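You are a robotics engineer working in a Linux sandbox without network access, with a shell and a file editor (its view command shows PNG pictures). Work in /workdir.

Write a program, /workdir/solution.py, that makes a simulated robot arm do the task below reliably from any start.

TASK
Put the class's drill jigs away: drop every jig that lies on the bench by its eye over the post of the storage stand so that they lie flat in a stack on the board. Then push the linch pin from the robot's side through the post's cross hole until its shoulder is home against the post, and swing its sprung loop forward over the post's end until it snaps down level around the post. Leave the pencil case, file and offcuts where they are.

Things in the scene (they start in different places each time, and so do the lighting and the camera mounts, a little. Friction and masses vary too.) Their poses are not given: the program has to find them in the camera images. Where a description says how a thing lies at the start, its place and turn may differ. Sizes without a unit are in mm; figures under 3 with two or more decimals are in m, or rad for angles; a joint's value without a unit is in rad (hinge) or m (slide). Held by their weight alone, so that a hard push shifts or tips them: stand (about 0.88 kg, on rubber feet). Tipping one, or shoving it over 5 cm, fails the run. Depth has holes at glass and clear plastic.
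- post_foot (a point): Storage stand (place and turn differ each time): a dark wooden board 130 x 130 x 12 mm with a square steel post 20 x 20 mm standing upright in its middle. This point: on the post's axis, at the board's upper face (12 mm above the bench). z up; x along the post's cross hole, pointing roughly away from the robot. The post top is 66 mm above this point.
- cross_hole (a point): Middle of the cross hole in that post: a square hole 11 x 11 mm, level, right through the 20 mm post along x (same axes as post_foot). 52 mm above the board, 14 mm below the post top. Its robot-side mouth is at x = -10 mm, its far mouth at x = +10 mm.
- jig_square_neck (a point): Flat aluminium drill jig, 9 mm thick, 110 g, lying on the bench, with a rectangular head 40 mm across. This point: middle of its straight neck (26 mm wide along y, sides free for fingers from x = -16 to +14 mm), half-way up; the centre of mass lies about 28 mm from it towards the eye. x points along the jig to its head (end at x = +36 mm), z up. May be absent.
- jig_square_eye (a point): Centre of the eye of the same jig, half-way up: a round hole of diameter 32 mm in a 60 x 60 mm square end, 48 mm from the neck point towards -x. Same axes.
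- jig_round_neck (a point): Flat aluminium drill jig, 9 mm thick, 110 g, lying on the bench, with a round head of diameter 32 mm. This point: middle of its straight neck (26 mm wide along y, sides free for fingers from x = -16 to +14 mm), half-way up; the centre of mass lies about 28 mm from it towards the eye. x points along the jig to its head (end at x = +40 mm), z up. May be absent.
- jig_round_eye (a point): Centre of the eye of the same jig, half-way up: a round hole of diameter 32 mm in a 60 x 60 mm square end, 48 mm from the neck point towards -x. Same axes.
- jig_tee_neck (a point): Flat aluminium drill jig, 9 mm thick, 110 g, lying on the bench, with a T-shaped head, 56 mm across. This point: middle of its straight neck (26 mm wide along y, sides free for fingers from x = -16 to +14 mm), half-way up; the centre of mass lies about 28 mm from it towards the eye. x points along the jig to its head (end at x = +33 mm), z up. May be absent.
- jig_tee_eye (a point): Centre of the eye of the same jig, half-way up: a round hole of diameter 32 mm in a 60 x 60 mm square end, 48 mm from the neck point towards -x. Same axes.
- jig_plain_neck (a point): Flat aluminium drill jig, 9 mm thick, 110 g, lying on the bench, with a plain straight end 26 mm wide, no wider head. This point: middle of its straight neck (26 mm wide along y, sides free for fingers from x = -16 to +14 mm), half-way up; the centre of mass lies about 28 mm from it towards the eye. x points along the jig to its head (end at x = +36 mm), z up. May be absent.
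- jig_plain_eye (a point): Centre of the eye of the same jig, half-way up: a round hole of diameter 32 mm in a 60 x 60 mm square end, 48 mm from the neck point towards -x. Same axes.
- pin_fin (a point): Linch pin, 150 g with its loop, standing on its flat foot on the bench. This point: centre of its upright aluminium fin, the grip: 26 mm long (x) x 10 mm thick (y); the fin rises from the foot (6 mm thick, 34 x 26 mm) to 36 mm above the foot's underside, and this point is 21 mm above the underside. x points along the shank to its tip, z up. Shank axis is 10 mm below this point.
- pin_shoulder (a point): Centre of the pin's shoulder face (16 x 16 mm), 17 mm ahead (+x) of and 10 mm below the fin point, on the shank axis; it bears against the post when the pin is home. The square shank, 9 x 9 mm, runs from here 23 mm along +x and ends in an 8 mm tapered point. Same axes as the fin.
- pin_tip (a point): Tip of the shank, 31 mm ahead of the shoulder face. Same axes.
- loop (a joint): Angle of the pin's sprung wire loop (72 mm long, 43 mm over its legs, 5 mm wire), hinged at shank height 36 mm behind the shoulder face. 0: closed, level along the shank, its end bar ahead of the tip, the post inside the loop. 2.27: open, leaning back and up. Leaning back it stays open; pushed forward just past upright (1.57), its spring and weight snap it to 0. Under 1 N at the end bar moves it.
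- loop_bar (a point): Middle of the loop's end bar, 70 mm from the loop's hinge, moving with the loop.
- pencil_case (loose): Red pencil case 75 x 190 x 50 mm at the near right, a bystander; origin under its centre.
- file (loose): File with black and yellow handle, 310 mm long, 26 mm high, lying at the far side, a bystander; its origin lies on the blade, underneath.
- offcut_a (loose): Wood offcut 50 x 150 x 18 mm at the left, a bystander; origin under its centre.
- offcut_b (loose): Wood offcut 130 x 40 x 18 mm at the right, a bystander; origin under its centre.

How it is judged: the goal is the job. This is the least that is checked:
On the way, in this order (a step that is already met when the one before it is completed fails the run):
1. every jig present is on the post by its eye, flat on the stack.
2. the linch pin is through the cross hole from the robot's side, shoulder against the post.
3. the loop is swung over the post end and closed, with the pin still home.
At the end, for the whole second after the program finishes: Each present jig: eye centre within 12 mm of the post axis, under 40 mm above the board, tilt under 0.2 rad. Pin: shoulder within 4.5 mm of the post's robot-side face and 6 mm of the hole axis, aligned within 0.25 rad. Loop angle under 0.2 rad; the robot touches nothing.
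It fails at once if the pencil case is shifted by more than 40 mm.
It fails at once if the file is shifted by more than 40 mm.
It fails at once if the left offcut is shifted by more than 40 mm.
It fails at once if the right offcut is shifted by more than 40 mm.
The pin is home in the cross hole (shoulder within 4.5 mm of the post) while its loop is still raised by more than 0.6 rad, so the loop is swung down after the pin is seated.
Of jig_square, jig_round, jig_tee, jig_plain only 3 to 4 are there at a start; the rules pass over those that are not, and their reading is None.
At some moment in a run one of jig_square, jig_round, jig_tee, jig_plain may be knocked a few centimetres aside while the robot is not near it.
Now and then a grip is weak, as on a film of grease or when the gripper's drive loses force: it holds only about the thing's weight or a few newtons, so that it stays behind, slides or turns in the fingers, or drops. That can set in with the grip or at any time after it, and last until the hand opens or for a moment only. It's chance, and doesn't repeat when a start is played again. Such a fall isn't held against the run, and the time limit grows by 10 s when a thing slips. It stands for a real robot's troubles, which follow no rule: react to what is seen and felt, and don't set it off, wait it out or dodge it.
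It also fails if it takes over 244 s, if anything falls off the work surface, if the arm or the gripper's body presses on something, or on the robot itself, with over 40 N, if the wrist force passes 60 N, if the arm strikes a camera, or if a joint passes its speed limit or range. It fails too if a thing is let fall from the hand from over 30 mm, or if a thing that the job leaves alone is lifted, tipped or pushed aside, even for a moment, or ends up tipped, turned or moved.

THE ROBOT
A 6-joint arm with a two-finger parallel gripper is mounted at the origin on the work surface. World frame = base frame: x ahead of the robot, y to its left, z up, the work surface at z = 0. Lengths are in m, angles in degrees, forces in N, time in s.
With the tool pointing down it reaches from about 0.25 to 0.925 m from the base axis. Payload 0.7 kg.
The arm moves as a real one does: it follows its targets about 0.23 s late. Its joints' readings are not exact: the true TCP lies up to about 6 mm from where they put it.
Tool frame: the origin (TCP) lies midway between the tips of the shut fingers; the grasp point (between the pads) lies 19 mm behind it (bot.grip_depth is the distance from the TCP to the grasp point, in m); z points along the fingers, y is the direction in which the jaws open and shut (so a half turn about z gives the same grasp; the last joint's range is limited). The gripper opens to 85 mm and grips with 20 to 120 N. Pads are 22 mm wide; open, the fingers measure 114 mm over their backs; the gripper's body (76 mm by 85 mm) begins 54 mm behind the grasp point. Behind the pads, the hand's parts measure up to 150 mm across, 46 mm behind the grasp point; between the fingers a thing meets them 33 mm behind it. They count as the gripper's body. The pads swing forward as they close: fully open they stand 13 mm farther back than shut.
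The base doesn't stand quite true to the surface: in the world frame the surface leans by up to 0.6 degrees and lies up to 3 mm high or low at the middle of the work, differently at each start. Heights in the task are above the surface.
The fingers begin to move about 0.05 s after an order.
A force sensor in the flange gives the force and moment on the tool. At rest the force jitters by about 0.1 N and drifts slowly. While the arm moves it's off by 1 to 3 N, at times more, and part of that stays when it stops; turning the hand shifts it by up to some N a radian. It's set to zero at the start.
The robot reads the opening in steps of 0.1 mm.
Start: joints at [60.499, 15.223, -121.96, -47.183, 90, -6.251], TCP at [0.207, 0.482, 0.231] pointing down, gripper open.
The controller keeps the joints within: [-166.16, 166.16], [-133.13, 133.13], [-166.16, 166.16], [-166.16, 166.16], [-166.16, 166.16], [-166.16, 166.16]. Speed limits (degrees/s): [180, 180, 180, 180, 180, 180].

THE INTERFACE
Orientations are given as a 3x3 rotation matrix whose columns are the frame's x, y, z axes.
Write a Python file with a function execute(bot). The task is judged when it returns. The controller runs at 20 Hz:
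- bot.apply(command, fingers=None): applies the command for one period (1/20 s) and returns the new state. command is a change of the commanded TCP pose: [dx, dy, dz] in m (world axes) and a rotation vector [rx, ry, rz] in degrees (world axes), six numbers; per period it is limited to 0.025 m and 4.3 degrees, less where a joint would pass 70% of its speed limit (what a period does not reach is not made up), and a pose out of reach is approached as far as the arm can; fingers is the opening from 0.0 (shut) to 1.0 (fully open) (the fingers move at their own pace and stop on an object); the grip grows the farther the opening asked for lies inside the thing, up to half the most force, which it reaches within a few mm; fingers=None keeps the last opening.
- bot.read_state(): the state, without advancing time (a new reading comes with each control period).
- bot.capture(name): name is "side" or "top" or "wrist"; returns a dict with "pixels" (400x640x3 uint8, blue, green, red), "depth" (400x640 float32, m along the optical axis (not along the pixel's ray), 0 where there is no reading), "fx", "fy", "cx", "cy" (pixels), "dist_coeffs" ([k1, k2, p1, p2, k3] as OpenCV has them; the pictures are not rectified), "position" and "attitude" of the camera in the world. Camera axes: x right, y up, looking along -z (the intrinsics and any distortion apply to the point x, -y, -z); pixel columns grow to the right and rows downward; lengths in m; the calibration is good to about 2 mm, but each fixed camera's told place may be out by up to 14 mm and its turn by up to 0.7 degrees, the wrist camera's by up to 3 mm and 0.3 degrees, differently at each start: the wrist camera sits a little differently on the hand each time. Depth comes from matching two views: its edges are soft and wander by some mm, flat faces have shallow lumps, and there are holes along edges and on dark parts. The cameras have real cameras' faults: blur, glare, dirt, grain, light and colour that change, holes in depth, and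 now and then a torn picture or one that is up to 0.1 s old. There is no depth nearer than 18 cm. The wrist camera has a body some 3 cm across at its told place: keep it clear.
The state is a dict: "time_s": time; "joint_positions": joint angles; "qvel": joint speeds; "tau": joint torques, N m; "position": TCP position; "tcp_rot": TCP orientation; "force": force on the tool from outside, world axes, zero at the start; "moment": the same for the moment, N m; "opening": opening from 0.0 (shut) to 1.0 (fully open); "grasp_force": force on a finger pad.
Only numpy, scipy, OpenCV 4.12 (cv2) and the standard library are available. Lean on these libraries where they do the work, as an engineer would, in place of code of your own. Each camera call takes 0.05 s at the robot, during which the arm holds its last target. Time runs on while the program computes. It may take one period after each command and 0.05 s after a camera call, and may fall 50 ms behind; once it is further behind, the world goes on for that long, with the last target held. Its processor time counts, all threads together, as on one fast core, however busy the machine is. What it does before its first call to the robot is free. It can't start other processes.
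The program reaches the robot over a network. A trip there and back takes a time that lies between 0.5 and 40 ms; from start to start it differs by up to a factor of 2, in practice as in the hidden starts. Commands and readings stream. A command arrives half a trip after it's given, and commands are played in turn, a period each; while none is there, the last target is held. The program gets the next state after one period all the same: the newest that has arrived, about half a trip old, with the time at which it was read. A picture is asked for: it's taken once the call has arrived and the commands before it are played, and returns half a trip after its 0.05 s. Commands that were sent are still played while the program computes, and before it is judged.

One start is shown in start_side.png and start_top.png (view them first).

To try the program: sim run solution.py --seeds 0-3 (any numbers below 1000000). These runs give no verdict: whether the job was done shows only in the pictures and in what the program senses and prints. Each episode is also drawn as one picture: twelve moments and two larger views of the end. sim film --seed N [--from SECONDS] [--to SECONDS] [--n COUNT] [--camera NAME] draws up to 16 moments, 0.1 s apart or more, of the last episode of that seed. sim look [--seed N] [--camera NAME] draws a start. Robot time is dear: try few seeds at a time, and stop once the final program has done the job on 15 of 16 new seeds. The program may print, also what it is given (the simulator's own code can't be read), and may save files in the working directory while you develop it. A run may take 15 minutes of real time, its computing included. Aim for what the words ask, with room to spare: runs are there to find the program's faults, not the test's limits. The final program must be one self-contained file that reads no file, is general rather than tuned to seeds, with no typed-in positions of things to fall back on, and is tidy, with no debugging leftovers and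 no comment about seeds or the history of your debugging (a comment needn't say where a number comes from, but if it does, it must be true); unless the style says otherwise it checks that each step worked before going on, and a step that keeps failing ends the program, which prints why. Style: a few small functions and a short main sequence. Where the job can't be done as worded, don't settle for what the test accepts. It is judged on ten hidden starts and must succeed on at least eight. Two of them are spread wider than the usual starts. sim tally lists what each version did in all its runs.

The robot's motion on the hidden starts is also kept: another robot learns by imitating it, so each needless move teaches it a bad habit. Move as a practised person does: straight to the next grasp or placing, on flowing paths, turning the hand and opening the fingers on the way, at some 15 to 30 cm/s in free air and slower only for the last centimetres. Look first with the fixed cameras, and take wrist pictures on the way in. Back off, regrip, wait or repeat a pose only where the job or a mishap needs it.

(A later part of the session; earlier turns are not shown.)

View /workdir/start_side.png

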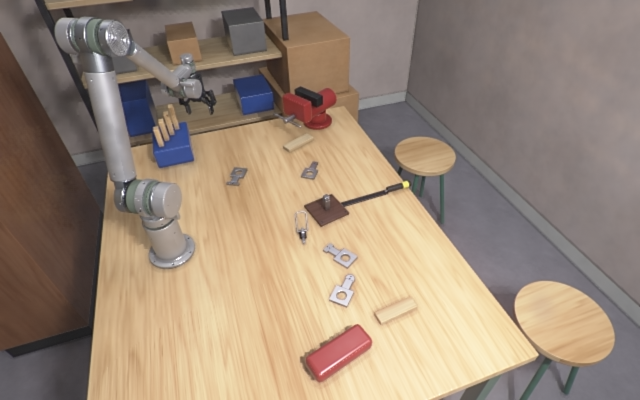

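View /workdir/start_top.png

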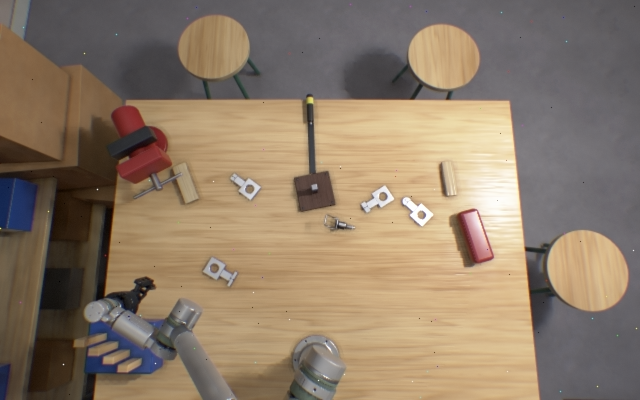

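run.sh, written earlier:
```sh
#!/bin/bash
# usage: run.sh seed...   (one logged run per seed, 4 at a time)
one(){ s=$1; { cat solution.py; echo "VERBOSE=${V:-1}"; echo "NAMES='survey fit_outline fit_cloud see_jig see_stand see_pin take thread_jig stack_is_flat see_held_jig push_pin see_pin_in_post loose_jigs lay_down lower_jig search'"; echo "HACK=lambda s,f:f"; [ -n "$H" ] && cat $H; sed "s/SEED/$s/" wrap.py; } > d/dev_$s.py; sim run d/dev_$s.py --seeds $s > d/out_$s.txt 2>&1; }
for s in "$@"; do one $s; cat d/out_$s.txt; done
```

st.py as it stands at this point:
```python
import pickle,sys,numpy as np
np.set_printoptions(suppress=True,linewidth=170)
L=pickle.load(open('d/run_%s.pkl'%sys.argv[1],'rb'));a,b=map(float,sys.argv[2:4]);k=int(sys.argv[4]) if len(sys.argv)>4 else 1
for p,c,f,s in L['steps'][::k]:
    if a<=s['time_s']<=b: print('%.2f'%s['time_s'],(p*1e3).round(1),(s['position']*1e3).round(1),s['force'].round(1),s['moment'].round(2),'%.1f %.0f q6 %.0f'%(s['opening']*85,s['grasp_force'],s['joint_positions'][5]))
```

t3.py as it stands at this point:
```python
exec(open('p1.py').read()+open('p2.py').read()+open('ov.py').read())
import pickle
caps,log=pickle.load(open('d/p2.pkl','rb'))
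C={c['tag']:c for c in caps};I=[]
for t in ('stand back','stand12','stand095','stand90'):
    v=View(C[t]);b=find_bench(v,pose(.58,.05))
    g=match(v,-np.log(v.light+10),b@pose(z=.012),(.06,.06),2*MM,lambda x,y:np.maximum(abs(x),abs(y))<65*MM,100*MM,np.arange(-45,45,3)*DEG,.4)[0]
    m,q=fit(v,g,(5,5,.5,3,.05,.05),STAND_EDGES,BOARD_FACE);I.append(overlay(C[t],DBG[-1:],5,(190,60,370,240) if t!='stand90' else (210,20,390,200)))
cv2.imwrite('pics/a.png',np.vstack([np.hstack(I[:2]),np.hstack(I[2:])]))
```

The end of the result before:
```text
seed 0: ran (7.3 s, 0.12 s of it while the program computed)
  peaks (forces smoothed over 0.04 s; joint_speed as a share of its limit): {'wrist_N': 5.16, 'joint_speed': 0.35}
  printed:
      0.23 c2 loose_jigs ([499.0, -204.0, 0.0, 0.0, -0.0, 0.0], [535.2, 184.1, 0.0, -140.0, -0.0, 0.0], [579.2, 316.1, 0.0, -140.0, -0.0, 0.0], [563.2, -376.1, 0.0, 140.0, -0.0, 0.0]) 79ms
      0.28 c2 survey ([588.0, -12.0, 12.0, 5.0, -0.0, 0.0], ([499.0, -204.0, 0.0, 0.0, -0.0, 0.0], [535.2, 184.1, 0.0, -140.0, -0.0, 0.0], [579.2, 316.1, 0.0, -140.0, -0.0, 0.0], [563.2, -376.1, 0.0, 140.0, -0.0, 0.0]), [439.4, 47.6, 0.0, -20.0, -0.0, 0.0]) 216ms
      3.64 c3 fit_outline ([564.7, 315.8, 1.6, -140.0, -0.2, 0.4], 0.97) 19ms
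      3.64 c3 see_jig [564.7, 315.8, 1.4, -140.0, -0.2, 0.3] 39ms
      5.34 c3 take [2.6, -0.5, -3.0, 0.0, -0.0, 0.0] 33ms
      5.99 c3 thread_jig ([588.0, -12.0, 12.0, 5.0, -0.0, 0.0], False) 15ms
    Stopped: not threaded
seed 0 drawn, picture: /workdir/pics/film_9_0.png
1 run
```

```bash
cd /workdir; python3 st.py 0 5.0 7; sim film --seed 0 --from 4.8 --to 6.4 --n 12 --camera wrist
```

```text
5.04 [566.2 317.1   3.4] [566.9 315.8   4.2] [ -6.3 -13.4  -0.1] [-0.46  0.22 -0.1 ] 44.0 0 q6 164
5.09 [566.2 317.1   3.4] [566.9 315.9   4. ] [ -6.  -13.2  -0.1] [-0.45  0.2  -0.1 ] 44.0 0 q6 164
5.14 [566.2 317.1   3.4] [566.8 316.2   4. ] [ -6.3 -13.3  -0.5] [-0.45  0.21 -0.1 ] 39.3 0 q6 164
5.19 [566.2 317.1   3.4] [566.7 316.5   4. ] [ -6.3 -13.6   0.1] [-0.46  0.22 -0.1 ] 32.0 0 q6 164
5.24 [566.2 317.1   3.4] [566.7 316.9   4.2] [ -9.7 -13.9  12.2] [-0.55  0.76 -0.16] 24.7 26 q6 164
5.29 [566.2 317.1   3.4] [567.  317.1   4.4] [ -6.1 -14.4   4.3] [-0.64  0.23 -0.08] 23.4 60 q6 164
5.34 [566.2 317.1   3.4] [567.  317.1   4.4] [ -5.7 -14.8   4. ] [-0.66  0.17 -0.07] 23.4 60 q6 164
5.39 [566.2 317.1   3.8] [566.9 317.2   4.4] [ -5.8 -14.6   3.8] [-0.66  0.15 -0.09] 23.4 60 q6 164
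5.44 [566.2 317.1   5.5] [566.9 317.2   4.4] [ -6.4 -13.9   3.1] [-0.59  0.13 -0.12] 23.4 60 q6 164
5.49 [566.2 317.1   9.1] [566.8 317.3   4.4] [ -5.5 -14.6   2.5] [-0.67  0.11 -0.13] 23.4 60 q6 164
5.54 [566.2 317.1  15. ] [566.6 317.4   4.3] [ -5.7 -13.6  -0.7] [-0.43  0.16 -0.12] 25.2 18 q6 164
5.59 [566.2 317.1  22.8] [566.2 317.4   4. ] [ -5.5 -13.2   1.6] [-0.44  0.06 -0.11] 25.4 12 q6 164
5.64 [566.2 317.1  31.8] [565.4 317.1   4.2] [ -6.3 -13.2  -2.3] [-0.43  0.18 -0.1 ] 25.4 12 q6 164
5.69 [566.2 317.1  41.3] [564.7 316.8   6.4] [ -6.  -13.5  -2.1] [-0.45  0.2  -0.09] 25.4 11 q6 164
5.74 [566.2 317.1  50.6] [564.6 316.7  11.3] [ -5.9 -13.4  -1.5] [-0.45  0.21 -0.09] 25.4 9 q6 164
5.79 [566.2 317.1  59.3] [565.1 317.   18.6] [ -5.8 -13.8  -0.8] [-0.44  0.2  -0.11] 22.1 0 q6 164
5.84 [566.2 317.1  67.8] [565.8 317.3  27.3] [ -5.2 -13.6  -0.8] [-0.43  0.17 -0.1 ] 14.1 0 q6 164
5.89 [566.2 317.1  76.2] [566.3 317.5  36.3] [ -5.9 -13.9   0. ] [-0.44  0.18 -0.09] 6.1 0 q6 164
5.94 [566.2 317.1  84.7] [566.3 317.5  45. ] [ -5.3 -13.2  -0.4] [-0.46  0.2  -0.11] 0.3 0 q6 164
5.99 [566.3 316.4  92.7] [566.1 317.4  53.4] [ -5.4 -12.3  -0.3] [-0.42  0.2  -0.11] 0.0 0 q6 164
picture: /workdir/pics/part_0_0.png
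```

View /workdir/pics/part_0_0.png

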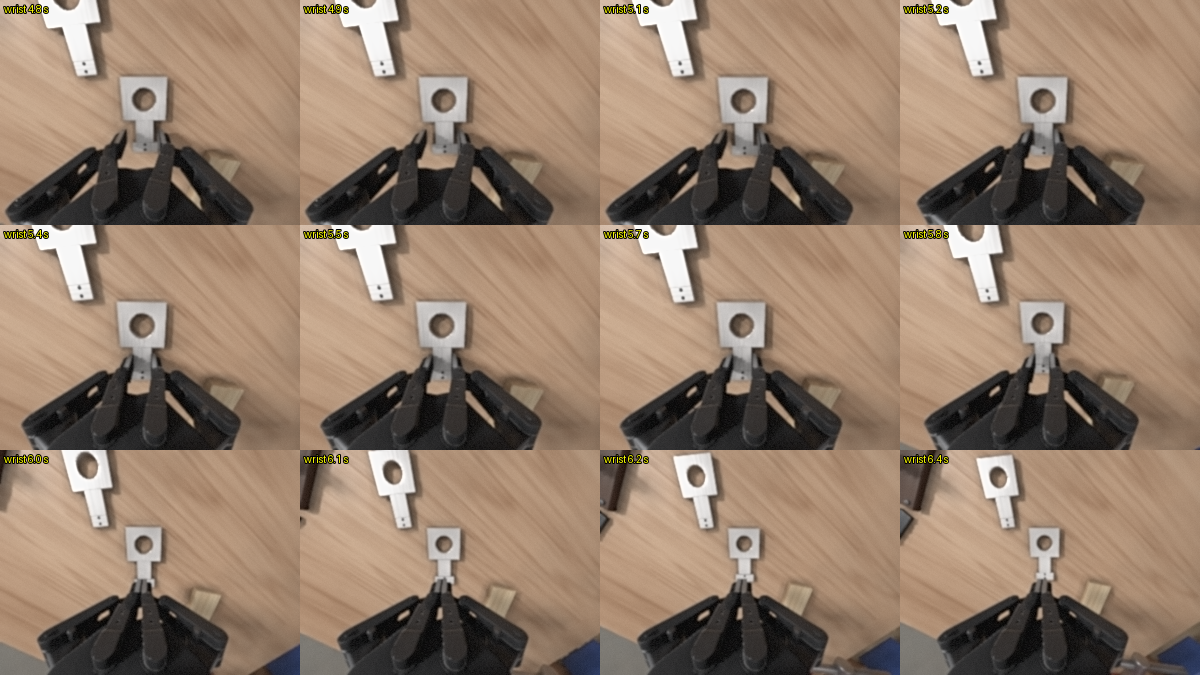

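```bash
cd /workdir; ./run.sh 0
```

```text
seed 0: ran (52.82 s, 0.48 s of it while the program computed)
  peaks (forces smoothed over 0.04 s; joint_speed as a share of its limit): {'wrist_N': 31.66, 'joint_speed': 0.53}
  printed:
      0.25 c2 loose_jigs ([499.0, -204.0, 0.0, 0.0, -0.0, 0.0], [535.2, 184.1, 0.0, -140.0, -0.0, 0.0], [579.2, 316.1, 0.0, -140.0, -0.0, 0.0], [563.2, -376.1, 0.0, 140.0, -0.0, 0.0]) 120ms
      0.37 c2 survey ([588.0, -12.0, 12.0, 5.0, -0.0, 0.0], ([499.0, -204.0, 0.0, 0.0, -0.0, 0.0], [535.2, 184.1, 0.0, -140.0, -0.0, 0.0], [579.2, 316.1, 0.0, -140.0, -0.0, 0.0], [563.2, -376.1, 0.0, 140.0, -0.0, 0.0]), [439.4, 47.6, 0.0, -20.0, -0.0, 0.0]) 309ms
      3.73 c3 fit_outline ([564.6, 315.9, 1.5, -140.0, 0.1, 0.8], 0.97) 18ms
      3.73 c3 see_jig [564.6, 315.9, 1.5, -140.0, -0.1, 0.3] 37ms
      5.42 c3 take [2.6, -0.4, -3.0, 0.0, -0.0, 0.0] 39ms
      8.04 c4 fit_outline ([584.9, 36.7, 94.7, -85.7, -0.8, -0.3], 0.93) 19ms
      8.04 c4 see_held_jig [584.9, 36.7, 94.7, -85.7, -0.8, -0.3] 19ms
      8.10 c4 fit_outline ([579.8, -10.9, 11.9, 7.1, 0.4, 0.4], 0.89) 19ms
      8.10 c4 see_stand [579.8, -10.9, 11.9, 7.1, 0.4, 0.4] 47ms
     10.55 c4 thread_jig ([579.8, -10.9, 11.9, 7.1, 0.4, 0.4], True) 182ms
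     11.51 c5 stack_is_flat True 4ms
    flat True
     12.62 c6 fit_outline ([522.8, 185.1, 1.1, -134.5, 0.0, 0.5], 0.96) 14ms
     12.62 c6 see_jig [522.8, 185.1, 1.2, -134.5, -0.0, 0.4] 25ms
     14.32 c6 take [3.1, 0.6, -3.0, 0.0, -0.0, 0.0] 37ms
     16.43 c7 fit_outline ([573.4, 36.7, 95.0, -83.1, -0.5, 0.0], 0.95) 19ms
     16.43 c7 see_held_jig [573.4, 36.7, 95.0, -83.1, -0.5, 0.0] 19ms
     16.49 c7 fit_outline ([579.3, -10.6, 11.7, 7.2, 0.4, 0.4], 0.91) 18ms
     16.49 c7 see_stand [579.3, -10.6, 11.7, 7.2, 0.4, 0.4] 44ms
     18.69 c7 thread_jig ([579.3, -10.6, 11.7, 7.2, 0.4, 0.4], True) 171ms
     19.61 c8 stack_is_flat True 4ms
    flat True
     21.07 c9 fit_outline ([491.9, -200.4, -1.1, -3.3, 0.6, 0.7], 0.95) 16ms
     21.07 c9 see_jig [491.9, -200.4, -1.1, -3.3, 0.8, 0.7] 34ms
     22.67 c9 take [1.3, -0.0, -3.2, 0.0, -0.0, 0.0] 36ms
     25.03 c10 fit_outline ([574.8, 34.6, 96.8, -83.5, -0.4, -0.2], 0.93) 13ms
     25.03 c10 see_held_jig [574.8, 34.6, 96.8, -83.5, -0.4, -0.2] 14ms
     25.03 c10 fit_outline ([579.2, -10.7, 11.6, 7.2, 0.4, 0.4], 0.86) 16ms
     25.03 c10 see_stand [579.2, -10.7, 11.6, 7.2, 0.4, 0.4] 32ms
     27.13 c10 thread_jig ([579.2, -10.7, 11.6, 7.2, 0.4, 0.4], True) 150ms
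     27.99 c11 stack_is_flat False 3ms
    flat False
     31.10 c12 fit_outline ([555.4, -379.9, -2.3, 137.0, -0.2, 1.2], 0.89) 21ms
     31.10 c12 see_jig [555.4, -379.9, -2.5, 137.0, 0.4, 0.7] 44ms
     32.80 c12 take [2.0, 0.7, -2.9, 0.0, -0.0, 0.0] 35ms
     37.16 c13 fit_outline ([574.1, 35.9, 94.5, -75.3, -1.3, -0.3], 0.79) 13ms
     37.16 c13 see_held_jig [574.1, 35.9, 94.5, -75.3, -1.3, -0.3] 13ms
     37.16 c13 fit_outline ([579.5, -10.8, 11.9, 7.1, 0.4, 0.4], 0.86) 15ms
     37.16 c13 see_stand [579.5, -10.8, 11.9, 7.1, 0.4, 0.4] 32ms
     39.46 c13 thread_jig ([579.5, -10.8, 11.9, 7.1, 0.4, 0.4], True) 196ms
     40.27 c14 stack_is_flat False 3ms
    flat False
     41.52 c15 fit_cloud ([426.4, 47.1, 0.9, -16.9, 0.5, 0.7], 0.63) 21ms
     41.52 c15 see_pin [426.4, 47.1, 0.9, -16.9, 0.5, 0.7] 36ms
     43.42 c15 take [1.9, -0.1, -13.6, 0.0, -0.0, 0.0] 43ms
     45.03 c16 fit_outline ([576.7, -10.3, 10.6, 7.0, 0.6, 0.8], 0.70) 20ms
     45.03 c16 see_stand [576.7, -10.3, 10.6, 7.0, 0.6, 0.8] 47ms
     45.08 c16 fit_outline ([505.7, -20.6, 56.4, 6.8, 0.4, 0.3], 0.92) 13ms
    pushed [-0.001  0.     0.   ]
     48.94 c17 fit_cloud ([550.9, -14.3, 49.7, 5.3, -0.1, -4.0], 0.60) 17ms
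     48.94 c17 see_pin_in_post ([550.9, -14.3, 49.7, 5.3, -0.1, -4.0], 0.60) 22ms
    pin [ 0.    -0.    -0.002 -0.029 -0.022 -0.081] 0.5985169491525424
     51.40 c18 fit_cloud ([554.1, -12.9, 51.2, 7.5, 2.2, -10.2], 0.65) 27ms
     51.40 c18 see_pin_in_post ([554.1, -12.9, 51.2, 7.5, 2.2, -10.2], 0.65) 31ms
    pin [ 0.004  0.001 -0.001  0.011  0.005 -0.194] 0.6461864406779662
seed 0 drawn, picture: /workdir/pics/film_10_0.png
1 run
```

View /workdir/pics/film_10_0.png

```bash
cd /workdir; cat > caps.py <<'E'
import pickle,sys,numpy as np,cv2
L=pickle.load(open('d/run_%s.pkl'%sys.argv[1],'rb'));I=[]
for i in map(int,sys.argv[2:]):
    c=L['caps'][i]; im=c['pixels'][70:290,210:430] if c['name']=='wrist' else cv2.resize(c['pixels'][60:330,180:450],(220,220))
    im=cv2.resize((255*(im/255)**.75).astype('u1'),(550,550),interpolation=cv2.INTER_CUBIC); cv2.putText(im,'c%d %.1f'%(i,c['s']['time_s']),(5,25),0,.8,(0,255,255),2); I.append(im)
while len(I)%3: I.append(I[0]*0)
cv2.imwrite('pics/a.png',np.vstack([np.hstack(I[i:i+3]) for i in range(0,len(I),3)]))
E
python3 caps.py 0 4 7 10 13 11 14 16 17 18; python3 st.py 0 8 11; echo; python3 st.py 0 44.9 48; python3 - <<'E'
import pickle,numpy as np
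L=pickle.load(open('/workdir/d/run_0.pkl','rb'));F=np.array([s[3]['force'] for s in L['steps']]);T=[s[3]['time_s'] for s in L['steps']]
d=np.linalg.norm(F[3:]-F[:-3],axis=1);print([(round(T[i+3],2),round(d[i])) for i in np.where(d>6)[0]])
E
```

View /workdir/pics/a.png

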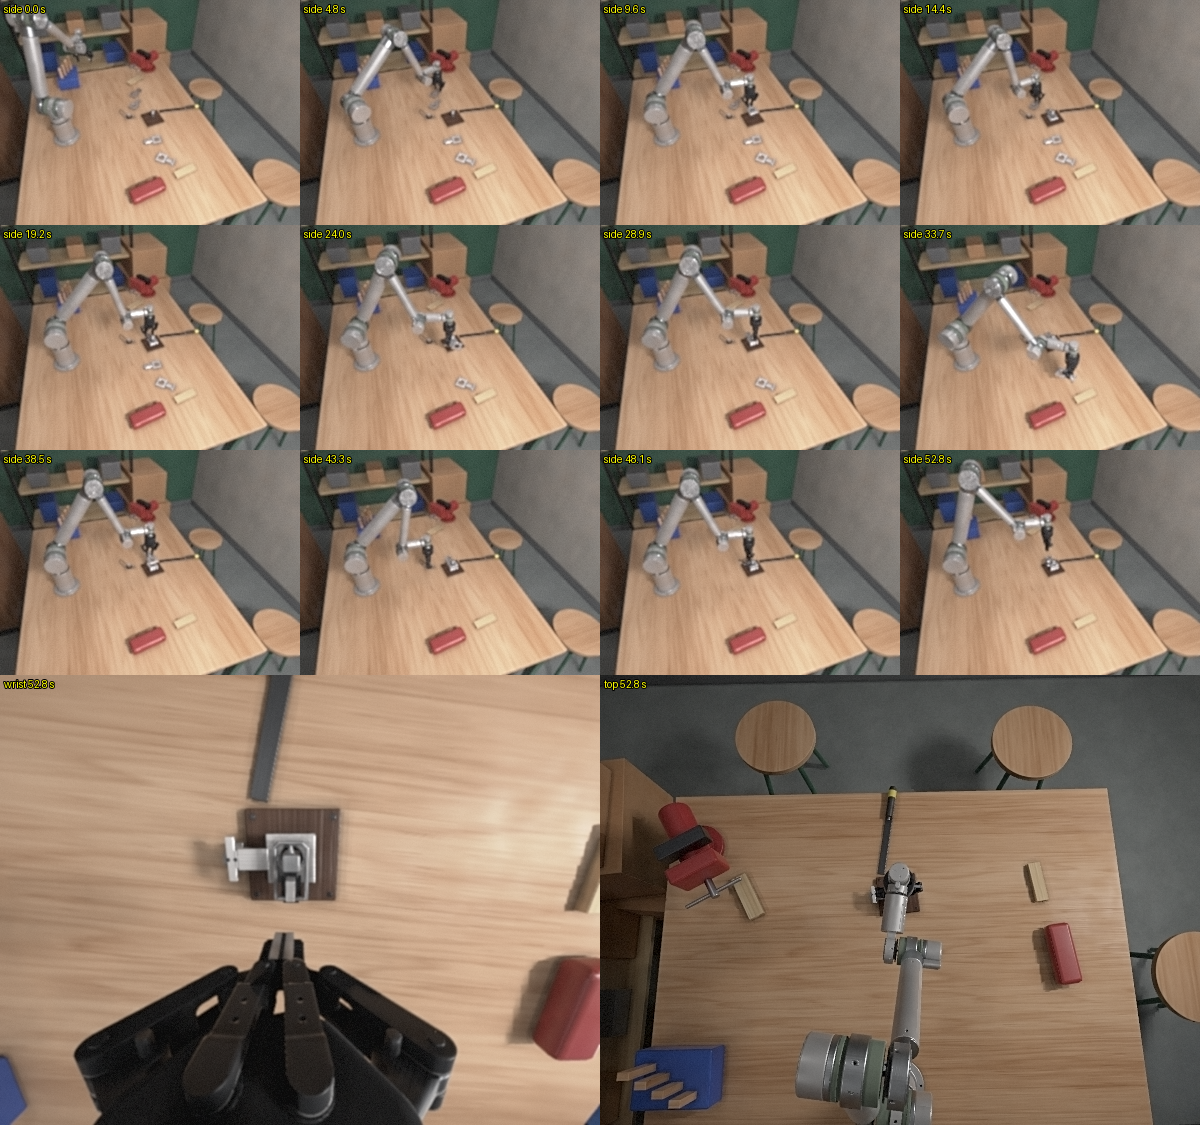

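```text
8.15 [583.9  38.4  96.9] [584.1  38.9  97.3] [  1.  -13.7  -1.4] [-0.43 -0.02 -0.12] 23.4 60 q6 83
8.20 [583.4  38.4  96.4] [584.1  38.8  97.3] [  1.1 -13.9  -1.6] [-0.42 -0.01 -0.13] 23.4 60 q6 83
8.25 [582.2  38.5  95.3] [584.1  38.7  97.3] [  1.  -14.   -1.3] [-0.43 -0.04 -0.14] 23.4 60 q6 83
8.30 [580.4  38.5  93.6] [584.   38.7  97.3] [  1.2 -13.8  -1.5] [-0.43 -0.03 -0.14] 23.4 60 q6 83
8.35 [578.   38.6  91.4] [583.7  38.6  97.2] [  0.8 -14.3  -1. ] [-0.44 -0.03 -0.13] 23.4 60 q6 83
8.40 [575.7  38.7  89.2] [583.2  38.4  96.9] [  0.9 -14.3  -1.2] [-0.44 -0.01 -0.13] 23.4 60 q6 83
8.45 [573.9  38.8  87.4] [582.2  38.5  96.4] [  0.9 -13.9  -1. ] [-0.42 -0.03 -0.14] 23.4 60 q6 82
8.50 [572.8  38.8  86.4] [580.9  38.6  95.7] [  1.5 -13.8  -1.5] [-0.42 -0.04 -0.13] 23.4 60 q6 82
8.55 [572.5  38.8  86.1] [579.4  38.6  95. ] [  1.1 -14.   -1.6] [-0.44 -0.02 -0.14] 23.4 60 q6 81
8.60 [572.7  38.8  86.3] [577.9  38.7  94. ] [  1.3 -14.6  -1.6] [-0.46 -0.03 -0.15] 23.4 60 q6 81
8.65 [573.   38.8  86.6] [576.5  38.7  92.6] [  1.1 -14.9  -1.7] [-0.44 -0.02 -0.12] 23.4 60 q6 81
8.70 [573.2  38.8  86.8] [575.3  38.7  91.1] [  1.1 -14.4  -1.4] [-0.44 -0.02 -0.13] 23.4 60 q6 80
8.75 [573.3  38.8  86.9] [574.5  38.8  89.9] [  1.5 -14.   -1.8] [-0.46 -0.04 -0.13] 23.4 60 q6 80
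8.80 [573.3  38.8  86.9] [574.   38.8  89.2] [  1.5 -14.2  -1.7] [-0.46 -0.05 -0.13] 23.4 60 q6 80
8.85 [573.3  38.8  86.9] [573.8  38.9  88.6] [  1.2 -14.   -1.7] [-0.44 -0.04 -0.14] 23.4 60 q6 80
8.90 [573.3  38.8  86.9] [573.8  38.9  88.3] [  1.1 -14.1  -1.6] [-0.45 -0.03 -0.13] 23.4 60 q6 80
8.95 [573.3  38.8  86.8] [573.7  38.9  88.1] [  0.9 -14.2  -1.4] [-0.46 -0.04 -0.13] 23.4 60 q6 80
9.00 [573.3  38.8  86.5] [573.7  39.   87.9] [  1.1 -14.3  -1.3] [-0.45 -0.06 -0.13] 23.4 60 q6 80
9.05 [573.3  38.8  85.7] [573.6  39.   87.8] [  1.  -14.5  -1.5] [-0.47 -0.04 -0.14] 23.4 60 q6 80
9.10 [573.3  38.8  84.5] [573.6  39.   87.6] [  0.9 -14.2  -1.4] [-0.47 -0.02 -0.12] 23.4 60 q6 80
9.15 [573.3  38.8  82.9] [573.6  39.   87.4] [  1.1 -14.3  -1.3] [-0.46 -0.04 -0.13] 23.4 60 q6 80
9.20 [573.3  38.8  81.1] [573.6  39.   87. ] [  1.1 -14.5  -1.2] [-0.45 -0.04 -0.14] 23.4 60 q6 80
9.25 [573.3  38.8  79.1] [573.6  39.   86.2] [  1.  -14.3  -0.9] [-0.46 -0.03 -0.12] 23.4 60 q6 80
9.30 [573.3  38.8  77.2] [573.6  39.   85.2] [  1.2 -14.4  -1.1] [-0.46 -0.05 -0.12] 23.4 60 q6 80
9.35 [573.2  38.8  75.3] [573.6  39.   83.8] [  1.7 -14.2  -1.4] [-0.45 -0.07 -0.14] 23.4 60 q6 80
9.40 [573.2  38.9  73. ] [573.5  39.   82.1] [  1.  -14.3  -1.3] [-0.45 -0.05 -0.13] 23.4 60 q6 80
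9.45 [573.2  38.9  70.2] [573.5  39.   80.4] [  1.  -14.2  -1.3] [-0.45 -0.04 -0.14] 23.4 60 q6 80
9.50 [573.2  38.9  66.8] [573.4  39.   78.5] [  1.1 -14.2  -1.6] [-0.46 -0.04 -0.14] 23.4 60 q6 80
9.55 [573.1  38.9  62.8] [573.5  39.   76.4] [  1.1 -14.2  -1.4] [-0.46 -0.03 -0.12] 23.4 60 q6 80
9.60 [573.1  39.   58.5] [573.5  39.   74.1] [  1.4 -14.6  -0.6] [-0.47 -0.03 -0.12] 23.4 60 q6 80
9.65 [573.1  39.   54.1] [573.5  39.   71.4] [  1.2 -14.9  -0.9] [-0.47 -0.04 -0.14] 23.4 60 q6 80
9.70 [573.   39.   49.7] [573.6  39.   68.3] [  1.3 -14.4  -1.3] [-0.48 -0.05 -0.13] 23.4 60 q6 80
9.75 [573.   39.   45.4] [573.5  39.   64.7] [  1.  -14.7  -1.3] [-0.47 -0.03 -0.12] 23.4 60 q6 80
9.80 [573.   39.1  41.3] [573.4  39.   60.7] [  1.3 -14.   -1.1] [-0.47 -0.04 -0.14] 23.4 60 q6 80
9.85 [573.   39.1  37.1] [573.4  39.   56.5] [  1.3 -14.1  -0.8] [-0.46 -0.05 -0.14] 23.4 60 q6 80
9.90 [572.9  39.1  32.9] [573.3  39.   52.3] [  0.6 -14.   -1.3] [-0.46 -0.04 -0.14] 23.4 60 q6 80
9.95 [572.9  39.2  28.9] [573.2  39.   48.1] [  1.  -14.2  -1.5] [-0.46 -0.04 -0.13] 23.4 60 q6 80
10.00 [572.9  39.2  25.2] [573.2  39.   43.9] [  0.9 -14.   -1.8] [-0.47 -0.03 -0.14] 23.4 60 q6 80
10.05 [572.8  39.2  22. ] [573.2  39.   39.8] [  1.  -13.4  -1.6] [-0.44 -0.05 -0.13] 23.4 60 q6 80
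10.10 [572.8  39.2  19.4] [573.1  39.   35.7] [  1.5 -14.   -1. ] [-0.44 -0.04 -0.14] 23.4 60 q6 80
10.15 [572.8  39.2  17.3] [573.1  39.   31.8] [  1.4 -13.7  -1.7] [-0.44 -0.03 -0.11] 23.4 60 q6 80
10.20 [572.8  39.2  15.6] [573.   39.   28.2] [  0.8 -14.1  -2. ] [-0.45 -0.03 -0.12] 23.4 60 q6 80
10.25 [572.8  39.3  14.4] [572.8  39.   24.9] [  0.6 -14.1  -1.4] [-0.45 -0.04 -0.12] 23.4 60 q6 80
10.30 [572.8  39.3  13.5] [572.7  39.   22.1] [  1.3 -14.4  -1.3] [-0.45 -0.04 -0.13] 23.4 60 q6 80
10.35 [572.8  39.3  13. ] [572.6  39.   19.7] [  1.  -14.6  -1.6] [-0.47 -0.04 -0.15] 23.4 60 q6 80
10.40 [572.8  39.3  12.8] [572.5  39.   17.8] [  1.  -13.8  -1.5] [-0.44 -0.04 -0.13] 23.4 60 q6 80
10.45 [572.8  39.3  13. ] [572.5  39.   16.3] [  0.9 -13.4  -0.8] [-0.48 -0.06 -0.13] 23.4 60 q6 80
10.50 [572.8  39.3  13.2] [572.7  39.   15.6] [ -1.7 -13.5   7.5] [-0.47  0.38 -0.16] 23.4 61 q6 80
10.55 [572.7  39.   15.6] [573.3  39.   15.6] [ -0.8 -13.8   8.1] [-0.53  0.34 -0.18] 23.4 61 q6 80
10.60 [572.7  39.   15.6] [573.4  39.   15.5] [ -0.9 -14.    8.6] [-0.53  0.35 -0.18] 23.4 61 q6 80
10.65 [572.7  39.   15.6] [573.4  39.   15.4] [  1.3 -14.    0.3] [-0.48 -0.05 -0.13] 28.1 0 q6 80
10.70 [572.7  39.   15.6] [573.4  39.   15.4] [  1.2 -14.1   0.2] [-0.49 -0.03 -0.14] 35.4 0 q6 80
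10.75 [572.7  39.   16. ] [573.3  39.   15.3] [  0.9 -14.1   0.4] [-0.49 -0.04 -0.13] 42.7 0 q6 80
10.80 [572.7  39.   17.8] [573.   39.   15.1] [  0.9 -14.2   0. ] [-0.48 -0.04 -0.13] 43.9 0 q6 80
10.85 [572.7  39.   21.6] [572.7  39.   14.9] [  1.  -14.1   0.1] [-0.49 -0.05 -0.15] 44.0 0 q6 80
10.90 [572.7  39.   27.8] [572.3  39.   14.6] [  1.4 -14.    0.2] [-0.49 -0.05 -0.12] 44.0 0 q6 80
10.95 [572.7  39.   36. ] [571.7  39.1  14.5] [  1.4 -14.2  -1. ] [-0.49 -0.04 -0.12] 44.0 0 q6 80
11.00 [572.7  39.   45.6] [571.4  39.1  16.2] [  1.4 -14.1  -1.8] [-0.48 -0.04 -0.13] 44.0 0 q6 80

44.92 [505.6 -20.3  69. ] [505.1 -21.3  69.9] [ 5.6 -4.5 -1.6] [-0.15 -0.2  -0.05] 8.6 61 q6 -16
44.98 [505.6 -20.3  69. ] [505.3 -21.3  69.8] [ 5.8 -4.7 -1.6] [-0.17 -0.2  -0.04] 8.6 61 q6 -16
45.13 [505.7 -20.3  68.9] [505.6 -21.4  69.7] [ 5.5 -4.9 -1.5] [-0.16 -0.18 -0.06] 8.6 61 q6 -16
45.18 [506.  -20.2  68.8] [505.6 -21.4  69.7] [ 5.6 -4.8 -1.5] [-0.17 -0.19 -0.07] 8.6 61 q6 -16
45.23 [506.8 -20.1  68.5] [505.7 -21.4  69.6] [ 5.2 -5.1 -1.6] [-0.17 -0.18 -0.07] 8.6 61 q6 -16
45.28 [507.9 -19.9  68. ] [505.8 -21.2  69.6] [ 5.4 -4.6 -1.6] [-0.18 -0.18 -0.07] 8.6 61 q6 -16
45.33 [509.4 -19.7  67.3] [506.  -20.9  69.4] [ 5.3 -4.7 -1.7] [-0.17 -0.17 -0.07] 8.6 61 q6 -16
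45.38 [510.8 -19.5  66.7] [506.4 -20.6  69.2] [ 5.2 -4.9 -1.3] [-0.16 -0.17 -0.06] 8.6 61 q6 -16
45.43 [512.  -19.3  66.2] [507.1 -20.4  68.9] [ 4.9 -5.2 -1.7] [-0.18 -0.16 -0.06] 8.6 61 q6 -16
45.48 [512.7 -19.2  65.9] [508.1 -20.1  68.5] [ 4.8 -5.  -1.5] [-0.15 -0.17 -0.05] 8.6 61 q6 -16
45.53 [512.9 -19.2  65.8] [509.2 -19.9  68. ] [ 5.2 -4.8 -1.6] [-0.15 -0.19 -0.06] 8.6 61 q6 -16
45.58 [512.8 -19.2  65.8] [510.3 -19.8  67.5] [ 5.3 -4.9 -1.4] [-0.15 -0.19 -0.08] 8.6 61 q6 -16
45.63 [512.5 -19.2  65.9] [511.2 -19.6  67.1] [ 5.5 -4.5 -1.5] [-0.16 -0.19 -0.05] 8.6 61 q6 -16
45.68 [512.4 -19.3  66. ] [511.8 -19.4  66.8] [ 5.  -4.6 -1.5] [-0.14 -0.2  -0.05] 8.6 61 q6 -16
45.73 [512.3 -19.3  66. ] [512.2 -19.3  66.6] [ 5.2 -4.4 -1.1] [-0.15 -0.19 -0.06] 8.6 61 q6 -16
45.78 [512.4 -19.3  66. ] [512.3 -19.2  66.5] [ 5.  -4.5 -1.3] [-0.15 -0.18 -0.05] 8.6 61 q6 -16
45.83 [512.7 -19.2  66. ] [512.4 -19.1  66.5] [ 5.2 -4.6 -1.4] [-0.15 -0.18 -0.06] 8.6 61 q6 -16
45.88 [513.3 -19.1  66. ] [512.4 -19.1  66.5] [ 5.  -4.6 -1.3] [-0.14 -0.19 -0.05] 8.6 61 q6 -16
45.93 [514.4 -19.   66. ] [512.5 -19.1  66.5] [ 5.  -4.2 -1.2] [-0.15 -0.19 -0.05] 8.6 61 q6 -16
45.98 [515.7 -18.9  66. ] [512.7 -19.   66.6] [ 5.  -4.6 -1.5] [-0.14 -0.18 -0.06] 8.6 61 q6 -16
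46.03 [517.3 -18.7  66. ] [513.1 -19.   66.6] [ 4.9 -4.7 -1.4] [-0.16 -0.19 -0.07] 8.6 61 q6 -16
46.08 [518.9 -18.5  65.9] [513.8 -18.9  66.6] [ 5.  -4.9 -1.3] [-0.15 -0.18 -0.06] 8.6 61 q6 -16
46.13 [520.5 -18.3  65.9] [514.6 -18.8  66.5] [ 4.9 -4.6 -1.3] [-0.16 -0.16 -0.06] 8.6 61 q6 -16
46.18 [522.  -18.1  65.9] [515.7 -18.6  66.5] [ 5.  -4.9 -1.5] [-0.15 -0.18 -0.07] 8.6 61 q6 -16
46.23 [523.5 -17.9  65.9] [517.  -18.5  66.4] [ 4.9 -4.7 -1.4] [-0.17 -0.17 -0.06] 8.6 61 q6 -16
46.28 [525.  -17.7  65.9] [518.5 -18.3  66.4] [ 5.5 -4.9 -1.6] [-0.16 -0.18 -0.07] 8.6 61 q6 -16
46.33 [526.5 -17.5  65.8] [519.9 -18.1  66.4] [ 5.  -4.7 -1.8] [-0.16 -0.18 -0.07] 8.6 61 q6 -16
46.38 [527.9 -17.4  65.8] [521.4 -17.9  66.4] [ 5.  -4.8 -1.7] [-0.17 -0.19 -0.07] 8.6 61 q6 -15
46.43 [529.4 -17.2  65.8] [522.9 -17.7  66.4] [ 5.  -4.3 -2.2] [-0.15 -0.18 -0.06] 8.6 61 q6 -15
46.48 [530.9 -17.   65.8] [524.3 -17.6  66.3] [ 5.1 -4.4 -2. ] [-0.16 -0.17 -0.06] 8.6 61 q6 -15
46.53 [532.3 -16.8  65.8] [525.8 -17.4  66.3] [ 5.1 -5.  -1.7] [-0.16 -0.2  -0.05] 8.6 61 q6 -15
46.58 [533.8 -16.6  65.8] [527.2 -17.2  66.3] [ 5.7 -5.2 -1.3] [-0.2  -0.19 -0.07] 8.6 61 q6 -15
46.63 [535.3 -16.5  65.7] [528.7 -17.1  66.3] [ 5.5 -5.  -1.3] [-0.21 -0.19 -0.08] 8.6 61 q6 -15
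46.68 [536.8 -16.3  65.7] [530.2 -16.9  66.3] [ 4.9 -5.1 -1.8] [-0.22 -0.17 -0.07] 8.6 61 q6 -15
46.73 [538.2 -16.1  65.7] [531.6 -16.7  66.3] [ 4.8 -5.  -1.5] [-0.23 -0.17 -0.09] 8.6 61 q6 -15
46.78 [539.7 -15.9  65.7] [533.1 -16.6  66.3] [ 5.3 -4.9 -1.6] [-0.26 -0.19 -0.08] 8.6 61 q6 -15
46.83 [541.2 -15.7  65.7] [534.6 -16.4  66.2] [ 5.1 -5.2 -1.4] [-0.27 -0.19 -0.09] 8.6 61 q6 -15
46.88 [542.6 -15.6  65.6] [536.  -16.2  66.2] [ 5.3 -4.8 -1.6] [-0.29 -0.17 -0.07] 8.6 61 q6 -15
46.93 [544.1 -15.4  65.6] [537.5 -16.1  66.2] [ 5.3 -5.  -1.4] [-0.32 -0.18 -0.08] 8.6 61 q6 -15
46.98 [545.6 -15.2  65.6] [539.  -15.9  66.2] [ 5.2 -4.9 -1.8] [-0.33 -0.17 -0.08] 8.6 61 q6 -15
47.03 [547.  -15.   65.6] [540.5 -15.7  66.2] [ 5.  -5.3 -1.7] [-0.36 -0.16 -0.1 ] 8.6 61 q6 -15
47.08 [548.5 -14.8  65.6] [541.9 -15.6  66.1] [ 4.8 -5.6 -1.3] [-0.38 -0.17 -0.11] 8.6 61 q6 -15
47.13 [549.9 -14.7  65.5] [543.4 -15.4  66.1] [ 5.1 -5.6 -1.4] [-0.39 -0.15 -0.1 ] 8.6 61 q6 -15
47.18 [551.1 -14.5  65.5] [544.9 -15.2  66.1] [ 4.9 -5.7 -1.5] [-0.42 -0.16 -0.1 ] 8.6 61 q6 -15
47.23 [551.9 -14.4  65.5] [546.3 -15.   66.1] [ 5.  -5.7 -1.6] [-0.44 -0.16 -0.11] 8.6 61 q6 -15
47.28 [552.4 -14.4  65.5] [547.7 -14.9  66.1] [ 5.  -6.  -1.3] [-0.47 -0.13 -0.11] 8.6 61 q6 -15
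47.33 [552.5 -14.4  65.5] [549.  -14.7  66.1] [ 4.3 -6.2 -0.1] [-0.49  0.08 -0.12] 8.6 61 q6 -15
47.38 [552.4 -14.4  65.5] [549.1 -14.7  65.8] [-10.6  -8.6  14.5] [-0.89  2.55 -0.1 ] 8.6 63 q6 -15
47.43 [549.1 -14.7  65.8] [549.4 -14.6  65.8] [-9.3 -7.7 13.1] [-0.7   2.32 -0.08] 8.6 63 q6 -15
47.48 [549.1 -14.7  65.8] [549.8 -14.5  65.9] [-5.8 -7.4  7.3] [-0.65  1.7  -0.08] 8.6 62 q6 -15
47.53 [549.1 -14.7  65.8] [550.3 -14.2  66. ] [ 4.9 -5.  -0.1] [-0.17 -0.15 -0.06] 13.3 0 q6 -15
47.58 [549.1 -14.7  65.8] [550.5 -14.1  66. ] [ 5.1 -4.9  0.1] [-0.15 -0.18 -0.05] 20.7 0 q6 -15
47.63 [549.2 -14.7  66.2] [550.5 -14.   66.1] [ 5.2 -4.8 -0.3] [-0.17 -0.19 -0.06] 25.8 0 q6 -15
47.68 [549.2 -14.7  68. ] [550.7 -14.1  66.1] [ 5.  -4.6  0.1] [-0.17 -0.16 -0.06] 26.0 0 q6 -15
47.73 [549.4 -14.7  71.8] [550.9 -14.1  66.3] [ 4.9 -4.8 -0.1] [-0.17 -0.18 -0.07] 26.0 0 q6 -15
47.78 [549.6 -14.7  77.9] [550.9 -14.1  66.3] [ 5.1 -4.8 -0.3] [-0.16 -0.17 -0.06] 26.0 0 q6 -15
47.83 [549.9 -14.7  86.1] [550.9 -14.1  66.5] [ 5.1 -4.6 -0.7] [-0.14 -0.16 -0.07] 26.0 0 q6 -15
47.88 [550.2 -14.8  95.6] [550.4 -14.   67.7] [ 6.  -3.8 -1.2] [-0.16 -0.19 -0.05] 26.0 0 q6 -15
47.93 [550.6 -14.8 105.6] [549.4 -13.9  70.6] [ 6.5 -4.3 -1.3] [-0.17 -0.21 -0.06] 26.0 0 q6 -15
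47.98 [550.9 -14.8 115.3] [548.4 -13.8  75.5] [ 6.3 -4.5 -1.3] [-0.17 -0.19 -0.08] 26.0 0 q6 -15
[(5.33, 12), (5.47, 9), (5.78, 7), (5.83, 9), (10.5, 10), (10.55, 10), (10.6, 10), (10.65, 8), (10.7, 8), (10.75, 8), (14.22, 13), (14.38, 11), (14.72, 7), (18.64, 7), (18.69, 6), (18.84, 6), (22.57, 14), (22.72, 11), (23.07, 6), (27.08, 9), (27.13, 10), (27.18, 9), (27.23, 8), (27.28, 9), (27.33, 10), (32.7, 9), (32.75, 7), (32.8, 6), (33.1, 8), (33.15, 10), (33.2, 7), (47.38, 23), (47.43, 20), (47.48, 13), (47.53, 22), (47.58, 20), (47.63, 14), (49.99, 11), (50.04, 40), (50.14, 11), (50.19, 40)]
```

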